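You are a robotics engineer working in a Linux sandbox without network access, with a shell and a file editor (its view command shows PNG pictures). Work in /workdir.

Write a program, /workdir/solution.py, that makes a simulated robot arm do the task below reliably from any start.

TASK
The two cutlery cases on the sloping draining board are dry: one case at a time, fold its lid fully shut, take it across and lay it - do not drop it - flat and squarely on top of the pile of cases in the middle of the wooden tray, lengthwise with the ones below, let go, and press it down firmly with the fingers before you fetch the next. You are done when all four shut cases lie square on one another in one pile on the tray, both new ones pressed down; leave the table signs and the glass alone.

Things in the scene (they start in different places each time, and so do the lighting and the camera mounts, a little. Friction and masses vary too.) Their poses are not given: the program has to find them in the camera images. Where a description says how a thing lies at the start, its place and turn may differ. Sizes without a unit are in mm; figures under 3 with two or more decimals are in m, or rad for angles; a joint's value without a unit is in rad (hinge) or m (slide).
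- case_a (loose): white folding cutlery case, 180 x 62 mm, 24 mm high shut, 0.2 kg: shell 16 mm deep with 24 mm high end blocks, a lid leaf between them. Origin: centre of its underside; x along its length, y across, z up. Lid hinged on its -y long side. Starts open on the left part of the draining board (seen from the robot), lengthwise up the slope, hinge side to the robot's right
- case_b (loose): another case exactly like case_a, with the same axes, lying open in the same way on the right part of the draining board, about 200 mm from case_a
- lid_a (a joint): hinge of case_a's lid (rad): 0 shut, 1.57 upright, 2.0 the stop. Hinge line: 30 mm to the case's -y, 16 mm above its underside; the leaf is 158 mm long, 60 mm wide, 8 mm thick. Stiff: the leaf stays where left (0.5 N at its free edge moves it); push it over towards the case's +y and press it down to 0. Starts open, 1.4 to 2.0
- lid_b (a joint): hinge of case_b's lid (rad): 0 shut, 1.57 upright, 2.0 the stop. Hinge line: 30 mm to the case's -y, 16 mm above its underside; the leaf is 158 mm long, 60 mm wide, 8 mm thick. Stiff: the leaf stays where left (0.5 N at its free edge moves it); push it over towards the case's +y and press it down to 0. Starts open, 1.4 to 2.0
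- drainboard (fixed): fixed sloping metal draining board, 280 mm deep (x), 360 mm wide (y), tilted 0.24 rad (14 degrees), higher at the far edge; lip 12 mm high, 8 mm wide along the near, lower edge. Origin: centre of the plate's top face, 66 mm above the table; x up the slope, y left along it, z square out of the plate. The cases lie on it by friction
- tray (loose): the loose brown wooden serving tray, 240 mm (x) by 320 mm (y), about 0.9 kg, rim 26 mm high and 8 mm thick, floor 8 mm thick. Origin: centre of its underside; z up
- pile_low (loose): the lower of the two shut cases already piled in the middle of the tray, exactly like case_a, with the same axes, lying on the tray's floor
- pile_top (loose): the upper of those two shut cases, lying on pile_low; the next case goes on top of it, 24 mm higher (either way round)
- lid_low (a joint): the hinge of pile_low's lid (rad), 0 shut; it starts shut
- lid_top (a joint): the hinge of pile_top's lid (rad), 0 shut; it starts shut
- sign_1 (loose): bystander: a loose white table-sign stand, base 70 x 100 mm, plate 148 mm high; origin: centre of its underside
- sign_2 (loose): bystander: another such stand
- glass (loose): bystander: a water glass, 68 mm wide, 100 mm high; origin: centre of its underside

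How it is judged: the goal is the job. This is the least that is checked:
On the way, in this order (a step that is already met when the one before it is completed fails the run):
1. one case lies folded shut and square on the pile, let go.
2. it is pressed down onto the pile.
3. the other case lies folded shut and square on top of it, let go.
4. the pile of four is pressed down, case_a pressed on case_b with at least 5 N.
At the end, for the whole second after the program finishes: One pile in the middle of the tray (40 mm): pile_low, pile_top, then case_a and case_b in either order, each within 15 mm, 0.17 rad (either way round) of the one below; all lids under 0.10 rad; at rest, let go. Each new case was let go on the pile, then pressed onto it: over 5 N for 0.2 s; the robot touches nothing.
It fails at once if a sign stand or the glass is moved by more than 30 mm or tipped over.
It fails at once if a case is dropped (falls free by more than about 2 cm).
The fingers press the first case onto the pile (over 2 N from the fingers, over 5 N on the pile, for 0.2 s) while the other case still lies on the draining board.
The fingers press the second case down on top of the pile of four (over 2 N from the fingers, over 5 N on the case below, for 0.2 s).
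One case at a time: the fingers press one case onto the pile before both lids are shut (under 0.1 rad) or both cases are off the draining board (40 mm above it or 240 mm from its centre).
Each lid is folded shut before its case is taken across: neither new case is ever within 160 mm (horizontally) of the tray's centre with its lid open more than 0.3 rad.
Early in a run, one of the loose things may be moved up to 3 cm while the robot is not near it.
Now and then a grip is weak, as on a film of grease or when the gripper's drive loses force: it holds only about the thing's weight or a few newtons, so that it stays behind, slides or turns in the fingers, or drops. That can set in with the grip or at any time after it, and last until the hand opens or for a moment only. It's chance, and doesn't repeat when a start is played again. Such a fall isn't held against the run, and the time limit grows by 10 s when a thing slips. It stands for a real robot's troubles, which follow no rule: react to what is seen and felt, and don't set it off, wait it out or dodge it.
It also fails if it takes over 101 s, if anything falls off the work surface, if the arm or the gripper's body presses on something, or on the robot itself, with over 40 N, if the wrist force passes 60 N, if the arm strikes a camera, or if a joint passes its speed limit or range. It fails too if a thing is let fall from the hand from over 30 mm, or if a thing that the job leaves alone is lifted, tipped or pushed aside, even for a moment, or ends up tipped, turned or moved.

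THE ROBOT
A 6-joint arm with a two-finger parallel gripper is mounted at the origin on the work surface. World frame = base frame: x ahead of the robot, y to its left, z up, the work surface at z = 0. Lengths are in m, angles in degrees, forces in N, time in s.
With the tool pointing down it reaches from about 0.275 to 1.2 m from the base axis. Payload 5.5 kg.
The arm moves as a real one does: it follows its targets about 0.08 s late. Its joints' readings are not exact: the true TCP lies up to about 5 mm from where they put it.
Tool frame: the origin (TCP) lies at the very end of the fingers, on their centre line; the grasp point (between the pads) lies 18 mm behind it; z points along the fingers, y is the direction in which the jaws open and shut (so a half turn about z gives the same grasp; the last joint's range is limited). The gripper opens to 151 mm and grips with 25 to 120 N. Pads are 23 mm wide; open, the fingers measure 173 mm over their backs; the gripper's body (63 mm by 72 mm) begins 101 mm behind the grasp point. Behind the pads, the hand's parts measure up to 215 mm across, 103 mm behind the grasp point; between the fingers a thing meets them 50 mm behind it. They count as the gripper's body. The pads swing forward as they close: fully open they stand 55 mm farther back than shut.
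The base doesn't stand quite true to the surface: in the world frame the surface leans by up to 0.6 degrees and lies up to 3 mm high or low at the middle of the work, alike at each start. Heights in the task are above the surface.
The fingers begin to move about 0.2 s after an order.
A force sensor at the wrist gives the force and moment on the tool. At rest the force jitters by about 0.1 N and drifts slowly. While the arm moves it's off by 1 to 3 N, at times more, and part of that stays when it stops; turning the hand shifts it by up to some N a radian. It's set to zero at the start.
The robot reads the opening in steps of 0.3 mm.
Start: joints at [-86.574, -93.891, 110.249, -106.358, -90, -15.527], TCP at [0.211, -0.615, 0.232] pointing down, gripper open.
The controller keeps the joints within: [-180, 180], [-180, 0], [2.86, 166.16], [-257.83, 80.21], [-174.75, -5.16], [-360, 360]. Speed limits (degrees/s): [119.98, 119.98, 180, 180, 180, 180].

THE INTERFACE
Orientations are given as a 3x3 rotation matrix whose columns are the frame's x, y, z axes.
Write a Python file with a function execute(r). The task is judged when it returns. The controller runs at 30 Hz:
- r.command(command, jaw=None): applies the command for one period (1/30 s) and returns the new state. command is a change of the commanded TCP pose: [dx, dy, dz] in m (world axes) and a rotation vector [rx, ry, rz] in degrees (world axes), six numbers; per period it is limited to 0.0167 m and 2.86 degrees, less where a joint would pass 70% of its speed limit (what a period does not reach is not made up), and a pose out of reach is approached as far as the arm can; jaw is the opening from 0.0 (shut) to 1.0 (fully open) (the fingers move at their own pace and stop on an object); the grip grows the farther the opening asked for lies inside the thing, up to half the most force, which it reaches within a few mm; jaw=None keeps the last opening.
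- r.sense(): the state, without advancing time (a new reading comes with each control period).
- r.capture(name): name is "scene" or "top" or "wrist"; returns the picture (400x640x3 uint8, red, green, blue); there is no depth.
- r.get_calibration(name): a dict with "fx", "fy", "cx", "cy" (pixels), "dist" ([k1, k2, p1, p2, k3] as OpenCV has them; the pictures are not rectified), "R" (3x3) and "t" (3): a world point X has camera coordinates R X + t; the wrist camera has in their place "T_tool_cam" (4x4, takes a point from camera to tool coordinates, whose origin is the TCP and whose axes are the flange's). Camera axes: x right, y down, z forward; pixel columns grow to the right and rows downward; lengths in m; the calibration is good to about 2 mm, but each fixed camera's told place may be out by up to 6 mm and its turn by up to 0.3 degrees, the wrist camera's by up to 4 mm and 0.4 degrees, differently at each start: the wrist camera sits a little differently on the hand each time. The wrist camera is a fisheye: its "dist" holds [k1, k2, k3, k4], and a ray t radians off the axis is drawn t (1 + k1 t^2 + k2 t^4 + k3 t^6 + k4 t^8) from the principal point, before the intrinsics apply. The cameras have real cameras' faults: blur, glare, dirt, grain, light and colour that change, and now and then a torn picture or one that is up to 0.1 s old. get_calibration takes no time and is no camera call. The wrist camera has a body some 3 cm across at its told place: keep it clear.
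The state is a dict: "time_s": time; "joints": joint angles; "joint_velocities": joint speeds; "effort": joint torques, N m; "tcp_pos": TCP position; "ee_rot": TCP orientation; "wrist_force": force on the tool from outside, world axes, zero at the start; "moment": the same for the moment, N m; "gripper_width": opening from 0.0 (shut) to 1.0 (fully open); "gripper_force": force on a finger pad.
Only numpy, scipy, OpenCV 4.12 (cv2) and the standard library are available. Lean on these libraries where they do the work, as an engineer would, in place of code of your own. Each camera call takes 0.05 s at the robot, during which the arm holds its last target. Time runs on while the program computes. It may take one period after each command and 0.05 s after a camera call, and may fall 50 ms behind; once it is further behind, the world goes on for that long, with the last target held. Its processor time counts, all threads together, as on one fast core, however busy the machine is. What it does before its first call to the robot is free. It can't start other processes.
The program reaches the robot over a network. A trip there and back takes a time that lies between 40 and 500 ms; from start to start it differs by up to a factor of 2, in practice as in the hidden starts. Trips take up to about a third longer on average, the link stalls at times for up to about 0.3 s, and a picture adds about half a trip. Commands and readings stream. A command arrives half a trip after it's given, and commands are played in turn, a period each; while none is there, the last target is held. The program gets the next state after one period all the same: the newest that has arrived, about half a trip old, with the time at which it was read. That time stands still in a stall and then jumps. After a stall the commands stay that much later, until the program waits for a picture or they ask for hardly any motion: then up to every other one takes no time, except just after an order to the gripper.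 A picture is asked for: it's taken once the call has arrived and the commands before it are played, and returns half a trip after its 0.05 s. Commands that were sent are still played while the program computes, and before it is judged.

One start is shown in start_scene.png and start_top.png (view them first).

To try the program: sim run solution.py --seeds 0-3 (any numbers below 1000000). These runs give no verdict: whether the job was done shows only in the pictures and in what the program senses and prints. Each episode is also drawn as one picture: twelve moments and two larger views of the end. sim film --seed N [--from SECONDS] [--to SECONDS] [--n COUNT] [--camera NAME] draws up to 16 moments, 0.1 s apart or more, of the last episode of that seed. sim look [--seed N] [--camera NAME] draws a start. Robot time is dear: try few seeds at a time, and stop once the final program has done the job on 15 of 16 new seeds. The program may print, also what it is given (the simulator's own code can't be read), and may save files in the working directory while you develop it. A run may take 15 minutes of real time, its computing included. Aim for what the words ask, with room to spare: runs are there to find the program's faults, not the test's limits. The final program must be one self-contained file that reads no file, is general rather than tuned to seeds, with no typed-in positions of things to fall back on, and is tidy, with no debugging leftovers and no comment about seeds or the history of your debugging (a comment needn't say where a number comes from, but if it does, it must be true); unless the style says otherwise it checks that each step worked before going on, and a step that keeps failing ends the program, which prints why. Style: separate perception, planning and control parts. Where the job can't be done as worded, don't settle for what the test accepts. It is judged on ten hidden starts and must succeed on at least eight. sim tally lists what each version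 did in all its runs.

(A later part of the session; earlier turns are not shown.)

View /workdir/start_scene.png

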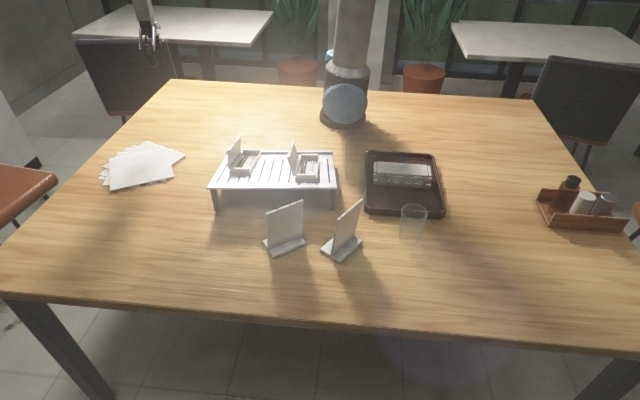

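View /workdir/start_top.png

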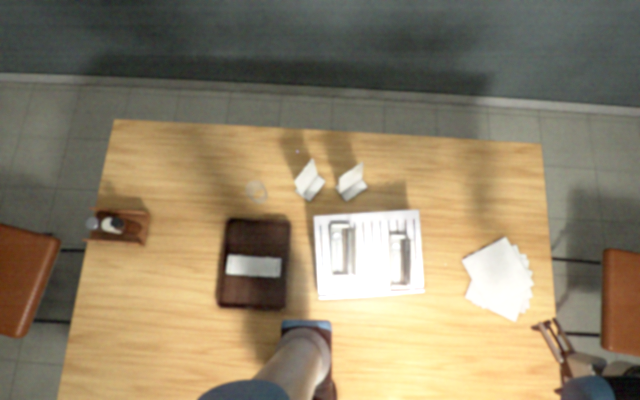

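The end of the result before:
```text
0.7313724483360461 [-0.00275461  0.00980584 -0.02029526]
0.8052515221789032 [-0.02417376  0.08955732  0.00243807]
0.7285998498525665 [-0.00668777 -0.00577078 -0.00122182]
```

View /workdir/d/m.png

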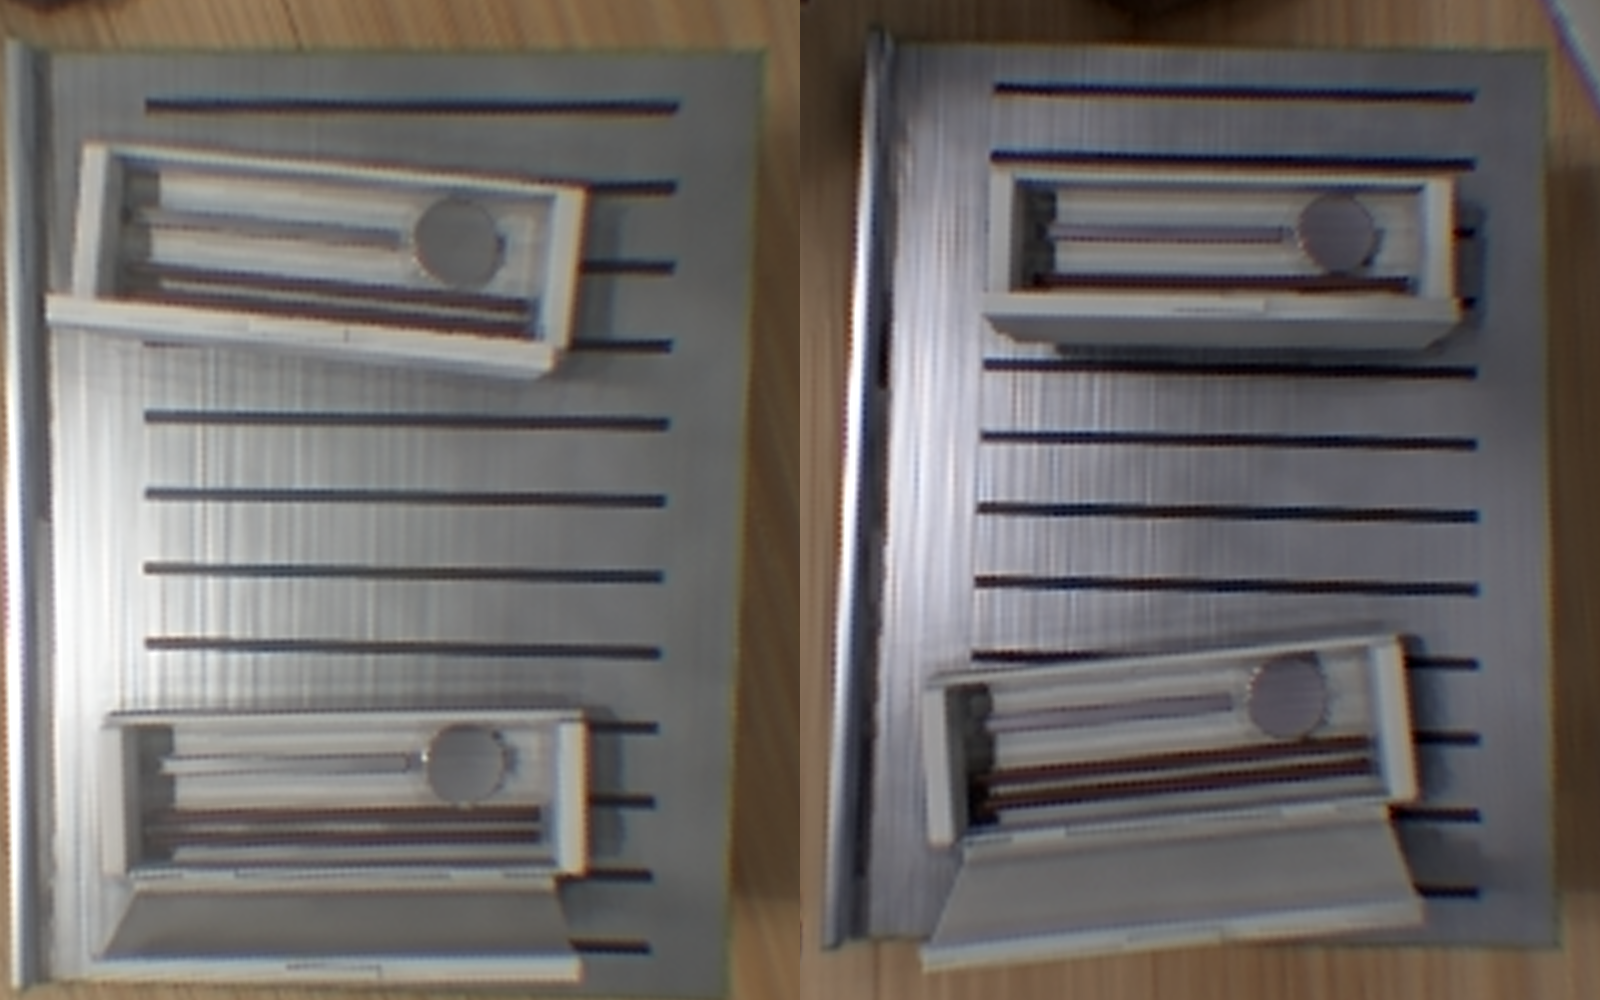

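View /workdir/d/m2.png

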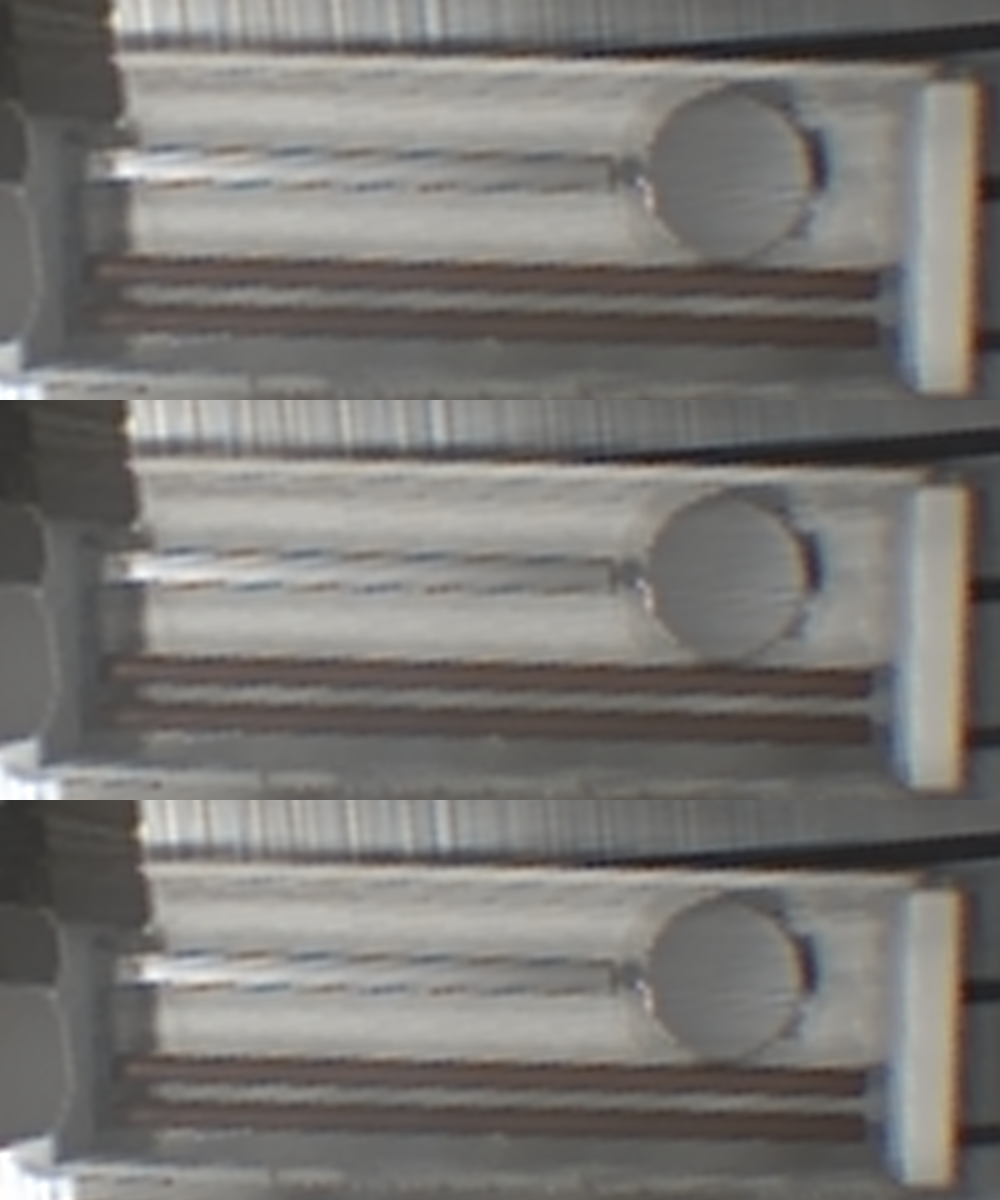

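```bash
cd /workdir; mkdir -p src; cat > src/0_head.py <<'E'
"""Fold two cutlery cases shut and stack them on the pile on the tray.

Perception fits 3-D edge models to camera pictures, planning turns the fitted
poses into tool poses, control moves the arm, and Job strings them together.
Poses are 4x4 matrices; units are m, rad, N and s.
"""
from collections import namedtuple

import cv2
import numpy as np
from scipy import ndimage, optimize
from scipy.spatial.transform import Rotation, Slerp

cv2.setNumThreads(1)

CASE_LENGTH, CASE_WIDTH, CASE_HEIGHT = 0.180, 0.062, 0.024
SHELL_HEIGHT, SHELL_WALL, BLOCK_LENGTH = 0.016, 0.003, 0.010
LID_LENGTH, LID_WIDTH, LID_THICKNESS = 0.158, 0.060, 0.008
HINGE = (0.0, -0.030, 0.016)
LID_STOP = 2.0
BOARD_DEPTH, BOARD_WIDTH, BOARD_HEIGHT, BOARD_TILT = 0.280, 0.360, 0.066, 0.24
LIP_WIDTH, LIP_HEIGHT = 0.008, 0.012
CASE_SPACING = 0.200
TRAY_DEPTH, TRAY_WIDTH, TRAY_HEIGHT, TRAY_WALL = 0.240, 0.320, 0.026, 0.008
SIGN_HEIGHT = 0.148

JAW_SPAN = 0.151
FINGER_WIDTH, FINGER_THICKNESS, FINGER_LINK = 0.023, 0.011, 0.0793


class Failure(Exception):
    """A step that keeps failing; it ends the program."""


# ------------------------------------------------------------------ geometry

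inv = np.linalg.inv
norm = np.linalg.norm


def pose(xyz=(0, 0, 0), rotvec=(0, 0, 0)):
    frame = np.eye(4)
    frame[:3, :3] = cv2.Rodrigues(np.array(rotvec, float))[0]
    frame[:3, 3] = xyz
    return frame


def from_matrix(xyz, rotation):
    frame = pose(xyz)
    frame[:3, :3] = rotation
    return frame


def up(height):
    return pose((0, 0, height))


def turn(yaw):
    return pose(rotvec=(0, 0, yaw))


def apply(frame, points):
    return np.asarray(points) @ frame[:3, :3].T + frame[:3, 3]


def yaw_of(frame):
    return np.arctan2(frame[1, 0], frame[0, 0])


def tilt_of(frame):
    return np.arccos(np.clip(frame[2, 2], -1, 1))


def mismatch(frame, other):
    """Sideways distance, height and turn (either way round) of other, seen from frame."""
    rel = inv(frame) @ other
    return norm(rel[:2, 3]), rel[2, 3], abs(np.arcsin(np.sin(yaw_of(rel))))


def tip_setback(opening):
    """How far the fingertips stand behind the TCP at this jaw opening."""
    return FINGER_LINK - np.sqrt(FINGER_LINK**2 - (opening / 2) ** 2)


def rectangle(x0, x1, y0, y1, z):
    corners = np.array([[x0, y0, z], [x1, y0, z], [x1, y1, z], [x0, y1, z]])
    return np.stack([corners, np.roll(corners, -1, axis=0)], axis=1)


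def lines_along_x(x0, x1, ys, z):
    return np.array([[[x0, y, z], [x1, y, z]] for y in ys])


class Box:
    def __init__(self, xs, ys, zs, frame=np.eye(4)):
        self.lo, self.hi = np.sort([xs, ys, zs]).T
        self.frame = frame

    def edges(self):
        (x0, y0, z0), (x1, y1, z1) = self.lo, self.hi
        top, bottom = rectangle(x0, x1, y0, y1, z1), rectangle(x0, x1, y0, y1, z0)
        return apply(self.frame, np.vstack([top, bottom, np.stack([top[:, 0], bottom[:, 0]], axis=1)]))

    def hides(self, points, eye):
        """Which of the points have the box between them and the eye."""
        skin = 1e-5
        start = apply(inv(self.frame), points)
        ray = apply(inv(self.frame), eye) - start + 1e-12
        a, b = (self.lo + skin - start) / ray, (self.hi - skin - start) / ray
        return np.minimum(a, b).max(axis=1).clip(min=0) < np.maximum(a, b).min(axis=1).clip(max=1)

    def distance(self, points):
        local = apply(inv(self.frame), points)
        return norm(local - local.clip(self.lo, self.hi), axis=-1)


E
cat > src/1_perc.py <<'E'
# ---------------------------------------------------------------- perception

Fit = namedtuple("Fit", "score pose lid", defaults=(0.0,))


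def best(fits):
    return max(fits, key=lambda fit: fit.score)


def edge_field(image):
    """Per pixel: contrast-normalised edge strength times (cos, sin) of twice the gradient's angle."""
    noise = 0.02
    gx = cv2.Sobel(image, cv2.CV_32F, 1, 0, scale=1 / 8)
    gy = cv2.Sobel(image, cv2.CV_32F, 0, 1, scale=1 / 8)
    xx, yy, xy = (cv2.transform(product, np.ones((1, 3))) for product in (gx * gx, gy * gy, gx * gy))
    energy = xx + yy
    scale = np.sqrt(energy * (cv2.GaussianBlur(energy, (0, 0), 2.0) + noise**2)) + 1e-9
    return cv2.merge([(xx - yy) / scale, 2 * xy / scale])


class View:
    """One picture, with the geometry of the camera that took it."""

    def __init__(self, picture, calibration, tool, opening):
        self.picture, self.calibration, self.tool = picture, calibration, tool
        self.on_wrist = "T_tool_cam" in calibration
        if self.on_wrist:
            self.from_world = inv(tool @ calibration["T_tool_cam"])
        else:
            self.from_world = from_matrix(calibration["t"], calibration["R"])
        self.eye = inv(self.from_world)[:3, 3]
        self.image = cv2.GaussianBlur(np.log(picture.astype(np.float32) + 20), (0, 0), 0.6)
        self.field = edge_field(self.image)
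        tip, gap = -tip_setback(opening), opening / 2 - 0.004
        self.hand = [Box((-0.035, 0.035), (-0.11, 0.11), (-0.2, -0.105), tool)]
        for side in (-1, 1):
            self.hand += [Box((-0.016, 0.016), (side * gap, side * (gap + 0.02)), (-0.11, tip + 0.003), tool),
                          Box((-0.024, 0.024), (side * gap, side * (gap + 0.05)), (-0.11, tip - 0.035), tool),
                          Box((-0.016, 0.016), (side * 0.4 * gap, side * gap), (-0.11, tip - 0.05), tool)]

    def project(self, points):
        c, k = self.calibration, self.calibration["dist"]
        x, y, z = np.moveaxis(apply(self.from_world, points), -1, 0)
        if self.on_wrist:
            radius = np.hypot(x, y) + 1e-9
            angle = np.arctan2(radius, z)
            gain = angle * np.polyval([*k[3::-1], 1], angle * angle) / radius
            x, y = x * gain, y * gain
        else:
            x, y = x / z, y / z
            r2 = x * x + y * y
            gain = np.polyval([k[4], k[1], k[0], 1], r2) + 2 * (k[2] * y + k[3] * x)
            x, y = x * gain + k[3] * r2, y * gain + k[2] * r2
        return np.stack([c["fx"] * x + c["cx"], c["fy"] * y + c["cy"]], axis=-1)

    def sees(self, points):
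        pixels = self.project(points)
        inside = ((pixels > 3) & (pixels < np.array(self.image.shape[1::-1]) - 4)).all(axis=1)
        return inside & ~np.any([box.hides(points, self.eye) for box in self.hand], axis=0)

    def sample(self, grid):
        """The log colour at a grid of world points."""
        return cv2.remap(self.image, self.project(grid).astype(np.float32), None,
                         cv2.INTER_LINEAR, borderMode=cv2.BORDER_REPLICATE)


class Model:
    """Points along a thing's edges, their directions, and the solids that may hide them."""

    def __init__(self, segments, step, solids=()):
        segments = np.vstack(segments)
        spans = segments[:, 1] - segments[:, 0]
        lengths = norm(spans, axis=1)
        counts = np.round(lengths / step).astype(int).clip(min=1)
        owner = np.repeat(np.arange(len(counts)), counts)
        along = np.concatenate([(np.arange(n) + 0.5) / n for n in counts])
        self.points = segments[owner, 0] + along[:, None] * spans[owner]
        self.directions = (spans / lengths[:, None])[owner]
        self.solids = solids

    def facing(self, view, frame):
        """Which points the thing itself does not hide from the view."""
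        eye = apply(inv(frame), view.eye)
        free = np.ones(len(self.points), bool)
        for solid in self.solids:
            free &= ~solid.hides(self.points, eye)
        return free


def board_model(step):
    x, y = BOARD_DEPTH / 2, BOARD_WIDTH / 2
    lip = Box((-x, LIP_WIDTH - x), (-y, y), (0, LIP_HEIGHT))
    slots = lines_along_x(-0.1, 0.1, np.add.outer([-0.03, 0, 0.03], [-0.002, 0.002]).ravel(), 0)
    return Model([rectangle(-x, x, -y, y, 0)[:3], lip.edges()[:4], slots], step)


def case_model(lid, step=0.004):
    x, y = CASE_LENGTH / 2, CASE_WIDTH / 2
    inner = x - BLOCK_LENGTH
    if lid == 0:
        seams = rectangle(-inner, inner, -y, y, CASE_HEIGHT)[1::2]
        return Model([rectangle(-x, x, -y, y, CASE_HEIGHT), seams], step)
    leaf = Box((-LID_LENGTH / 2, LID_LENGTH / 2), (0, LID_WIDTH), (0, LID_THICKNESS), pose(HINGE, (lid, 0, 0)))
    blocks = [Box((s * inner, s * x), (-y, y), (0, CASE_HEIGHT)) for s in (-1, 1)]
    walls = [Box((-inner, inner), (s * (y - SHELL_WALL), s * y), (0, SHELL_HEIGHT)) for s in (-1, 1)]
    rim = lines_along_x(-inner, inner, (y - SHELL_WALL, y), SHELL_HEIGHT)
    chopsticks = lines_along_x(-0.07, 0.074, (-0.0115, -0.0165, -0.0205, -0.0255), 0.006)
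    around = np.linspace(0, 2 * np.pi, 33)
    bowl = np.column_stack([0.045 + 0.017 * np.cos(around), 0.008 + 0.017 * np.sin(around), 0 * around + 0.007])
    spoon = np.stack([bowl[:-1], bowl[1:]], axis=1)
    return Model([leaf.edges(), *(block.edges()[:4] for block in blocks), rim, chopsticks, spoon],
                 step, [leaf, *blocks, *walls])


class Scan:
    """Exhaustive search for a model over shifts along, and turns about the normal of, a plane."""

    def __init__(self, views, plane, reach, size, cell):
        self.views, self.plane, self.cell = views, plane, cell
        self.nx, self.ny = (int(r / cell) for r in reach)
        self.pad = int(size / cell) + 2
        self.layers = {}

    def layer(self, level):
        """The views' edge field, as if all they show lay this many cells above the plane."""
        if level not in self.layers:
            xs, ys = (np.arange(-n - self.pad, n + self.pad + 1) for n in (self.nx, self.ny))
            grid = apply(self.plane, self.cell * np.dstack(np.meshgrid(xs, ys, level)))
            field = sum(edge_field(view.sample(grid)) for view in self.views) / len(self.views)
            self.layers[level] = cv2.split(cv2.GaussianBlur(field, (0, 0), 0.8))
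        return self.layers[level]

    def find(self, model, yaws, count, rest=np.eye(4)):
        """The best few poses of a model whose unshifted, unturned pose on the plane is rest."""
        keep = model.facing(self.views[0], self.plane @ rest)
        points, directions = apply(rest, model.points[keep]), model.directions[keep] @ rest[:3, :3].T
        flat = np.abs(directions[:, 2]) < 0.3
        points, headings = points[flat] / self.cell, np.arctan2(directions[flat, 1], directions[flat, 0])
        layers = [self.layer(2 * round(z / 2)) for z in points[:, 2]]
        scores = np.zeros((len(yaws), 2 * self.ny + 1, 2 * self.nx + 1), np.float32)
        for score, yaw in zip(scores, yaws):
            cells = np.round(apply(turn(yaw), points)).astype(int) + self.pad
            angles = 2 * (headings + yaw)
            for (i, j, _), (a, b), cos, sin in zip(cells.tolist(), layers, np.cos(angles), np.sin(angles)):
                window = np.s_[j:j + score.shape[0], i:i + score.shape[1]]
                score -= cv2.addWeighted(a[window], cos, b[window], sin, 0)
        fits = []
        for _ in range(count):
            k, j, i = np.unravel_index(scores.argmax(), scores.shape)
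            shift = pose((self.cell * (i - self.nx), self.cell * (j - self.ny), 0), (0, 0, yaws[k]))
            fits.append(Fit(scores[k, j, i] / len(points), self.plane @ shift @ rest))
            scores[max(k - 2, 0):k + 3, max(j - 2, 0):j + 3, max(i - 3, 0):i + 4] = -np.inf
        return fits


def edge_profiles(view, points, directions, offsets):
    """Edge strength across each projected edge point, with its pixel and its normal in the picture."""
    pixels = view.project(points)
    normals = (view.project(points + 0.001 * directions) - pixels)[:, ::-1] * (1, -1)
    normals /= norm(normals, axis=1, keepdims=True) + 1e-9
    probes = pixels[:, None] + np.array(offsets)[:, None] * normals[:, None]
    field = cv2.remap(view.field, probes.astype(np.float32), None, cv2.INTER_CUBIC)
    nx, ny = normals.T[:, :, None]
    return field[..., 0] * (nx * nx - ny * ny) + field[..., 1] * 2 * nx * ny, pixels, normals


def refine(views, model, start, spread, ranges=(3, 2, 1.5)):
    """Pull a model onto the nearest edges; spread is the prior's width in x, y, z, roll, pitch, yaw."""
    parts = []
    for view in views:
        keep = model.facing(view, start) & view.sees(apply(start, model.points))
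        if keep.sum() > 0.15 * len(keep):
            parts.append((view, model.points[keep], model.directions[keep]))
    if not parts:
        return Fit(0.0, start)

    def moved(x):
        return start @ pose(*np.split(x * spread, 2))

    def profiles(frame, offsets):
        return [edge_profiles(view, apply(frame, points), directions @ frame[:3, :3].T, offsets)
                for view, points, directions in parts]

    def residuals(x, matches):
        frame = moved(x)
        return np.concatenate([x] + [((view.project(apply(frame, points)) - targets) * pull).sum(axis=1)
                                     for (view, points, _), (targets, pull) in zip(parts, matches)])

    x = np.zeros(6)
    for reach in ranges:
        offsets = np.arange(-reach, reach + 0.01, 0.25)
        matches = []
        for strength, pixels, normals in profiles(moved(x), offsets):
            strength = strength * np.exp(-0.3 * (offsets / reach) ** 2)
            shift = offsets[strength.argmax(axis=1)]
            weight = strength.max(axis=1).clip(0, 1) / (1 + (1.5 * shift / reach) ** 2)
            matches.append((pixels + shift[:, None] * normals, weight[:, None] * normals))
        x = optimize.least_squares(residuals, x, args=(matches,), method="lm", ftol=1e-2).x
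    return Fit(np.vstack([p[0] for p in profiles(moved(x), [0.0])]).mean(), moved(x))


BOARD_REST = pose((0, 0, BOARD_HEIGHT), (0, -BOARD_TILT, 0))
ON_SUPPORT = np.array([0.02, 0.02, 0.002, 0.002, 0.002, 0.1])


def survey(views):
    """Rough poses of the board, the tray and the pile's top case, searched over the arm's reach."""
    scan = Scan(views, pose((0.6, 0, 0)), (0.35, 0.6), 0.24, 0.006)
    any_turn = np.radians(np.arange(-90, 90, 3))
    board = scan.find(board_model(0.02), np.radians(np.arange(-66, 67, 3)), 1, BOARD_REST)[0]
    rim = Model([rectangle(-TRAY_DEPTH / 2, TRAY_DEPTH / 2, -TRAY_WIDTH / 2, TRAY_WIDTH / 2, TRAY_HEIGHT)], 0.02)
    trays = [fit for fit in scan.find(rim, any_turn, 12) if mismatch(fit.pose, board.pose)[0] > 0.25]
    tray = best(trays + [Fit(0.0, board.pose)])
    middle = Scan(views, tray.pose @ up(TRAY_WALL + CASE_HEIGHT), (0.05, 0.05), 0.1, 0.004)
    return board, tray, middle.find(case_model(0, 0.012), any_turn, 1)[0]


def locate_board(view, guess):
    level = guess @ inv(BOARD_REST)
    rough = Scan([view], level, (0.045, 0.045), 0.24, 0.003).find(
        board_model(0.015), np.radians(np.arange(-6, 6.1, 1)), 3, BOARD_REST)
    return best(refine([view], board_model(0.008), fit.pose, ON_SUPPORT) for fit in rough)


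def locate_case(view, guess, lids, reach, swing):
    """The case within reach and swing of the guess, on the same support, with one of these lid angles."""
    scan = Scan([view], guess, reach, 0.11, 0.002)
    yaws = np.arange(-swing, swing + 1e-6, 0.03)
    rough = [fit._replace(lid=lid) for lid in lids for fit in scan.find(case_model(lid, 0.008), yaws, 2)]
    rough.sort(key=lambda fit: -fit.score)
    fine = best(refine([view], case_model(fit.lid), fit.pose, ON_SUPPORT)._replace(lid=fit.lid) for fit in rough[:4])
    return fine


E
cat > tl.py <<'E'
import pickle,time,glob
exec(open('src/0_head.py').read()+open('src/1_perc.py').read())
np.set_printoptions(precision=3,suppress=True,linewidth=160)
def load(f):
    return [View(im,c,from_matrix(s['tcp_pos'],s['ee_rot']),s['gripper_width']*JAW_SPAN) for n,c,im,s in pickle.load(open(f,'rb'))]
def six(T): return np.r_[T[:3,3]*1e3,Rotation.from_matrix(T[:3,:3]).as_rotvec(degrees=True)].round(1)
def draw(v,items,k=2):
    im=v.picture[...,::-1].astype(float); im=(im*min(3,230/np.percentile(im,98))).clip(0,255).astype(np.uint8)
    im=cv2.resize(im,None,fx=k,fy=k,interpolation=cv2.INTER_CUBIC)
    for m,T in items:
        P=apply(T,m.points); P=P[m.facing(v,T)&v.sees(P)]
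        for u in v.project(P): cv2.circle(im,tuple(np.round((u+.5)*k-.5).astype(int).tolist()),1,(0,0,255),-1)
    return im
E
cat > t4.py <<'E'
from tl import *
ims=[];rb=[];rc=[]
for i in range(4):
    V=load('d/b%d.pkl'%i); t0=time.time(); b,t,p=survey(V[:2]); t1=time.time()
    B=locate_board(V[2],b.pose); print(i,b.score,t.score,p.score,'board',B.score,six(B.pose@inv(BOARD_REST)),t1-t0,time.time()-t1)
    g=lambda T,X,Y,c,z:apply(T,np.dstack(np.meshgrid(np.arange(-X,X-1e-9,c),np.arange(Y,-Y+1e-9,-c),z)))
    rb.append(V[2].sample(g(B.pose,.16,.2,.0004,0)))
    col=[]
    for k,y in ((3,-.1),(4,.1)):
        for kk in (2,k):
            t1=time.time(); c=locate_case(V[kk],B.pose@pose((0,y,0)),np.arange(1.4,2.01,.1),(.06,.05),.24)
            print('   ',kk,round(c.score,2),six(inv(B.pose)@c.pose),round(c.lid,2),round(time.time()-t1,2))
        col.append(draw(V[k],[(case_model(c.lid),c.pose)],3)[120:720,800:1200]); rc.append(V[k].sample(g(c.pose,.1,.04,.00025,.006)))
    ims.append(np.vstack(col))
    for k in (5,6):
        c=locate_case(V[k],p.pose,[0],(.04,.04),.15); print('  pile',c.score,six(c.pose))
cv2.imwrite('d/m.png',np.hstack(ims))
f=lambda r:(np.exp(np.mean(r,0))-20)[...,::-1]*1.3
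cv2.imwrite('d/m2.png',np.vstack([f(rb),f(rc)]))
E
python3 t4.py
```

View /workdir/d/m.png

View /workdir/d/m2.png

```text
0 0.5344873 0.7183772 0.66266745 board 0.9489035345681119 [ 465.7 -196.3   -3.4   -0.1    0.   -22.9] 0.396622896194458 0.14174413681030273
    2 0.83 [  5.4 -94.8  -0.6   0.    0.   -3.6] 2.0 0.32
    3 0.95 [  5.1 -95.9  -2.   -0.   -0.   -3.6] 2.0 0.31
    2 0.81 [-13.3 127.6  -0.5  -0.1   0.   -6.8] 1.8 0.29
    4 1.01 [-10.7 124.   -4.   -0.1   0.   -6.1] 1.8 0.19
  pile 1.2652982606712222 [556.2 210.   33.3   0.   -0.   17.2]
  pile 1.3220783785867285 [568.4 213.5  33.    0.   -0.   17.2]
1 0.57880586 0.77526367 0.78204787 board 0.9220391642154141 [ 571.9 -180.    -5.1   -0.     0.     1.9] 0.37301182746887207 0.15221285820007324
    2 0.9 [-24.1 -75.9  -2.7  -0.1   0.   -0.3] 2.0 0.35
    3 1.05 [-23.3 -79.7  -2.9   0.    0.   -0.7] 1.4 0.34
    2 0.98 [-10.9 101.1   0.4  -0.2   0.    0.7] 1.5 0.32
    4 0.93 [ -9.5 103.4  -1.5  -0.    0.    0.2] 1.4 0.34
  pile 1.3099459587042153 [565.5 334.3  29.4  -0.   -0.  -46.7]
  pile 1.346496649868155 [565.4 334.4  29.7  -0.    0.  -46.7]
2 0.6418226 0.871006 0.75641054 board 0.893902133550654 [ 468.2 -249.4    0.7    0.1   -0.   -21.3] 0.39182567596435547 0.08936071395874023
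    2 0.97 [  -7.3 -107.7   -4.6    0.1   -0.     1.9] 1.8 0.32
    3 0.9 [  -1.6 -107.1   -2.5    0.     0.     1.7] 1.8 0.28
    2 0.96 [-13.9  91.   -6.   -0.1   0.   -5.4] 1.8 0.3
    4 0.8 [-15.5  89.7  -3.    0.   -0.   -6.3] 1.4 0.32
  pile 1.3393261576659858 [393.6 167.8  30.7  -0.   -0.   44.7]
  pile 1.337614756010249 [393.1 168.9  29.6  -0.    0.   44.3]
3 0.67197436 0.8146809 0.7774205 board 1.0049352443437845 [ 449.3 -196.9   -4.1   -0.2    0.    -2.6] 0.4059944152832031 0.14353394508361816
    2 1.03 [-10.  -82.3  -1.3   0.   -0.    6.4] 1.9 0.33
    3 1.06 [-10.6 -82.1   1.2   0.   -0.    6.5] 1.9 0.33
    2 0.98 [  6.4 105.4   2.8   0.1   0.    0.2] 1.8 0.31
    4 0.98 [  6.7 105.   -1.   -0.2   0.    0.4] 1.7 0.33
  pile 1.2456832802280704 [458.9 228.   32.    0.   -0.   20.1]
  pile 1.296589148528663 [459.  228.8  30.8  -0.    0.   19.8]
[ WARN:0@9.560] global loadsave.cpp:1063 imwrite_ Unsupported depth image for selected encoder is fallbacked to CV_8U.
```

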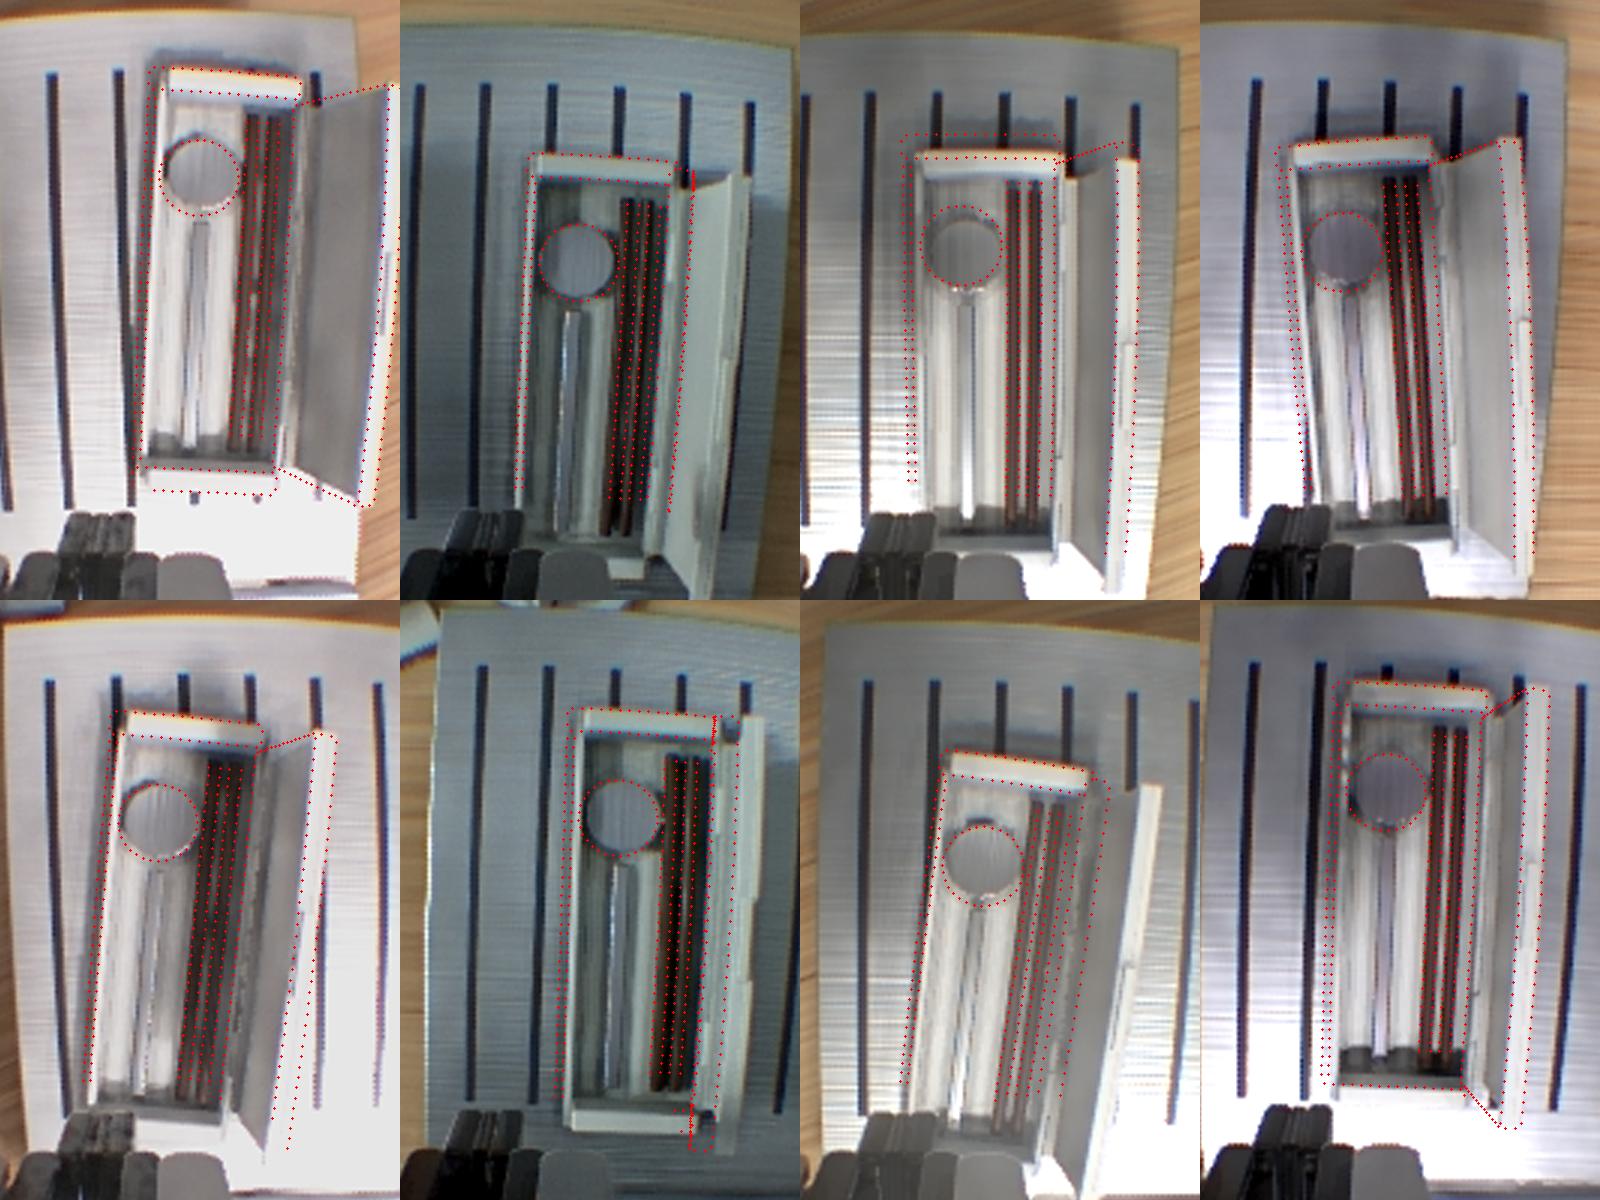

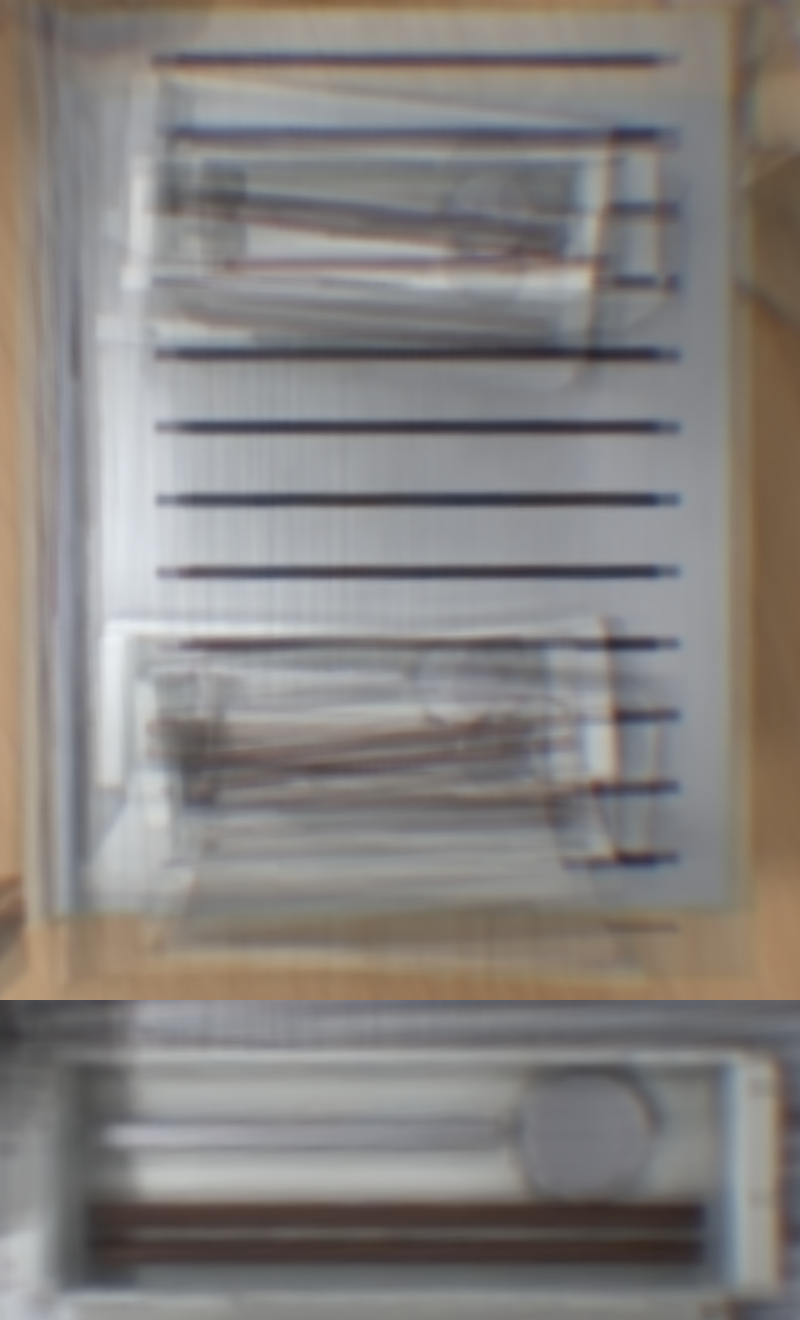

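```bash
cd /workdir; python3 - <<'E'
s=open('src/1_perc.py').read()
a=s.index('def board_model'); b=s.index('class Scan')
s=s[:a]+'''def board_model(step):
    """The plate's outline, the lip and the four slots that show between the cases."""
    x, y = BOARD_DEPTH / 2, BOARD_WIDTH / 2
    slot_edges = np.add.outer(0.029 * np.arange(-1.5, 2), [-0.002, 0.002]).ravel()
    return Model([rectangle(-x, x, -y, y, 0)[:3], rectangle(-x, LIP_WIDTH - x, -y, y, LIP_HEIGHT),
                  lines_along_x(-0.04, 0.04, slot_edges, 0)], step)


def shut_case_model(step):
    """The top face and the seams between lid and end blocks."""
    x, y = CASE_LENGTH / 2, CASE_WIDTH / 2
    seams = [rectangle(-end, end, -y, y, CASE_HEIGHT)[1::2] for end in (0.0785, 0.0805)]
    return Model([rectangle(-x, x, -y, y, CASE_HEIGHT), *seams], step)


def open_case_model(step):
    """The end blocks, the front wall and the cutlery; the lid is left out, as its angle is unknown."""
    x, y = CASE_LENGTH / 2, CASE_WIDTH / 2
    inner = x - BLOCK_LENGTH
    blocks = [rectangle(end * inner, end * x, -y, y, CASE_HEIGHT) for end in (-1, 1)]
    wall = lines_along_x(-inner, inner, (y - SHELL_WALL, y), SHELL_HEIGHT)
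    chopsticks = lines_along_x(-0.07, 0.074, (-0.0075, -0.0125, -0.0165, -0.0215), 0.006)
    around = np.linspace(0, 2 * np.pi, 33)
    bowl = np.column_stack([0.045 + 0.017 * np.cos(around), 0.011 + 0.017 * np.sin(around), np.full(33, 0.007)])
    return Model([*blocks, wall, chopsticks, np.stack([bowl[:-1], bowl[1:]], axis=1)], step)


'''+s[b:]
a=s.index('class Model'); b=s.index('def board_model')
s=s[:a]+'''class Model:
    """Points along a thing's edges, with the edges' directions."""

    def __init__(self, segments, step):
        segments = np.vstack(segments)
        spans = segments[:, 1] - segments[:, 0]
        lengths = norm(spans, axis=1)
        counts = np.round(lengths / step).astype(int).clip(min=1)
        owner = np.repeat(np.arange(len(counts)), counts)
        along = np.concatenate([(np.arange(n) + 0.5) / n for n in counts])
        self.points = segments[owner, 0] + along[:, None] * spans[owner]
        self.directions = (spans / lengths[:, None])[owner]


'''+s[b:]
s=s.replace('''        keep = model.facing(self.views[0], self.plane @ rest)
        points, directions = apply(rest, model.points[keep]), model.directions[keep] @''','''        points, directions = apply(rest, model.points), model.directions @''')
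s=s.replace("model.facing(view, start) & ","")
a=s.index('def locate_case')
s=s[:a]+'''def locate_case(view, model, guess, reach, swing):
    """The case within reach and swing of the guess, on the same support."""
    rough = Scan([view], guess, reach, 0.1, 0.0015).find(model(0.006), np.arange(-swing, swing + 1e-6, 0.025), 4)
    return best(refine([view], model(0.003), fit.pose, ON_SUPPORT, (2, 1.5)) for fit in rough)


'''
s=s.replace("Box((-0.016, 0.016), (side * gap, side * (gap + 0.02)), (-0.11, tip + 0.003)","Box((-0.014, 0.014), (side * gap, side * (gap + 0.02)), (-0.11, tip + 0.002)").replace("Box((-0.024, 0.024), (side * gap, side * (gap + 0.05))","Box((-0.019, 0.019), (side * gap, side * (gap + 0.045))")
open('src/1_perc.py','w').write(s)
s=open('t4.py').read()
s=s.replace("locate_case(V[kk],B.pose@pose((0,y,0)),np.arange(1.4,2.01,.1),","locate_case(V[kk],open_case_model,B.pose@pose((0,y,0)),").replace("case_model(c.lid)","open_case_model(.004)").replace("V[k],p.pose,[0],","V[k],shut_case_model,p.pose,")
open('t4.py','w').write(s)
E
sed -i 's/middle.find(case_model(0, 0.012)/middle.find(shut_case_model(0.012)/' src/1_perc.py; sed -i 's/m.facing(v,T)&//' tl.py; python3 t4.py
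```

View /workdir/d/m.png

View /workdir/d/m2.png

```text
0 0.6040758 0.7183772 0.5772775 board 1.1105908693247635 [ 462.8 -179.2   -3.2    0.2   -0.   -21.8] 0.3616328239440918 0.1447300910949707
    2 0.82 [  11.8 -112.8   -2.3   -0.     0.    -5.1] 0.0 0.12
    3 0.95 [  11.6 -113.6   -1.3   -0.     0.    -5.1] 0.0 0.11
    2 0.9 [ -2.6 109.8  -1.6  -0.   -0.   -7.1] 0.0 0.12
    4 1.05 [ -1.8 106.9   0.6  -0.    0.   -7.6] 0.0 0.1
  pile 1.1248141563871552 [567.9 213.7  31.6   0.   -0.   17. ]
  pile 1.3630814210419744 [568.3 213.4  32.8   0.   -0.   17.2]
1 0.6922289 0.77526367 0.6874386 board 1.207958290677611 [ 563.6 -164.9   -4.     0.2    0.     1.8] 0.2595176696777344 0.10373401641845703
    2 0.88 [-16.3 -95.6  -2.2   0.    0.   -0.9] 0.0 0.07
    3 0.96 [-16.5 -95.1  -0.3   0.   -0.   -0.9] 0.0 0.07
    2 0.88 [-4.1 84.1 -1.5 -0.  -0.   0.5] 0.0 0.07
    4 1.11 [-3.1 84.8 -1.5  0.   0.   0.6] 0.0 0.07
  pile 1.2511633319252302 [565.5 334.2  30.2  -0.   -0.  -46.7]
  pile 1.3191989246322875 [566.  333.8  29.3   0.    0.  -46.6]
2 0.70796764 0.871006 0.6697771 board 1.2214798052204234 [ 467.5 -263.6   -5.2    0.2   -0.1  -21.6] 0.2657897472381592 0.12718772888183594
    2 1.08 [ -9.9 -98.4  -0.7   0.    0.    2.2] 0.0 0.09
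    3 1.19 [-10.2 -97.9  -0.1   0.    0.    1.9] 0.0 0.08
    2 1.11 [-18.7 101.1  -0.3   0.   -0.   -4.9] 0.0 0.07
    4 1.15 [-18.6 100.2   0.7  -0.   -0.   -4.7] 0.0 0.09
  pile 1.2955671773491015 [393.5 167.8  30.9  -0.   -0.   44.6]
  pile 1.3276525652975493 [393.  168.6  29.5  -0.    0.   44.4]
3 0.75281435 0.8146809 0.6858988 board 1.265416621850744 [ 450.1 -181.9   -2.9   -0.1   -0.    -2.5] 0.29978060722351074 0.10065722465515137
    2 1.11 [  -9.8 -100.4   -1.2   -0.    -0.     6.5] 0.0 0.07
    3 1.19 [ -10.5 -100.9   -0.4    0.     0.     6.3] 0.0 0.09
    2 0.8 [ 5.9 87.7  0.7 -0.  -0.   0.5] 0.0 0.11
    4 1.15 [ 6.5 86.1 -0.4  0.  -0.   0.5] 0.0 0.07
  pile 1.079391605515382 [458.7 228.   32.3   0.   -0.   20.1]
  pile 1.2538963477725884 [458.5 228.5  31.   -0.    0.   19.9]
[ WARN:0@5.409] global loadsave.cpp:1063 imwrite_ Unsupported depth image for selected encoder is fallbacked to CV_8U.
```

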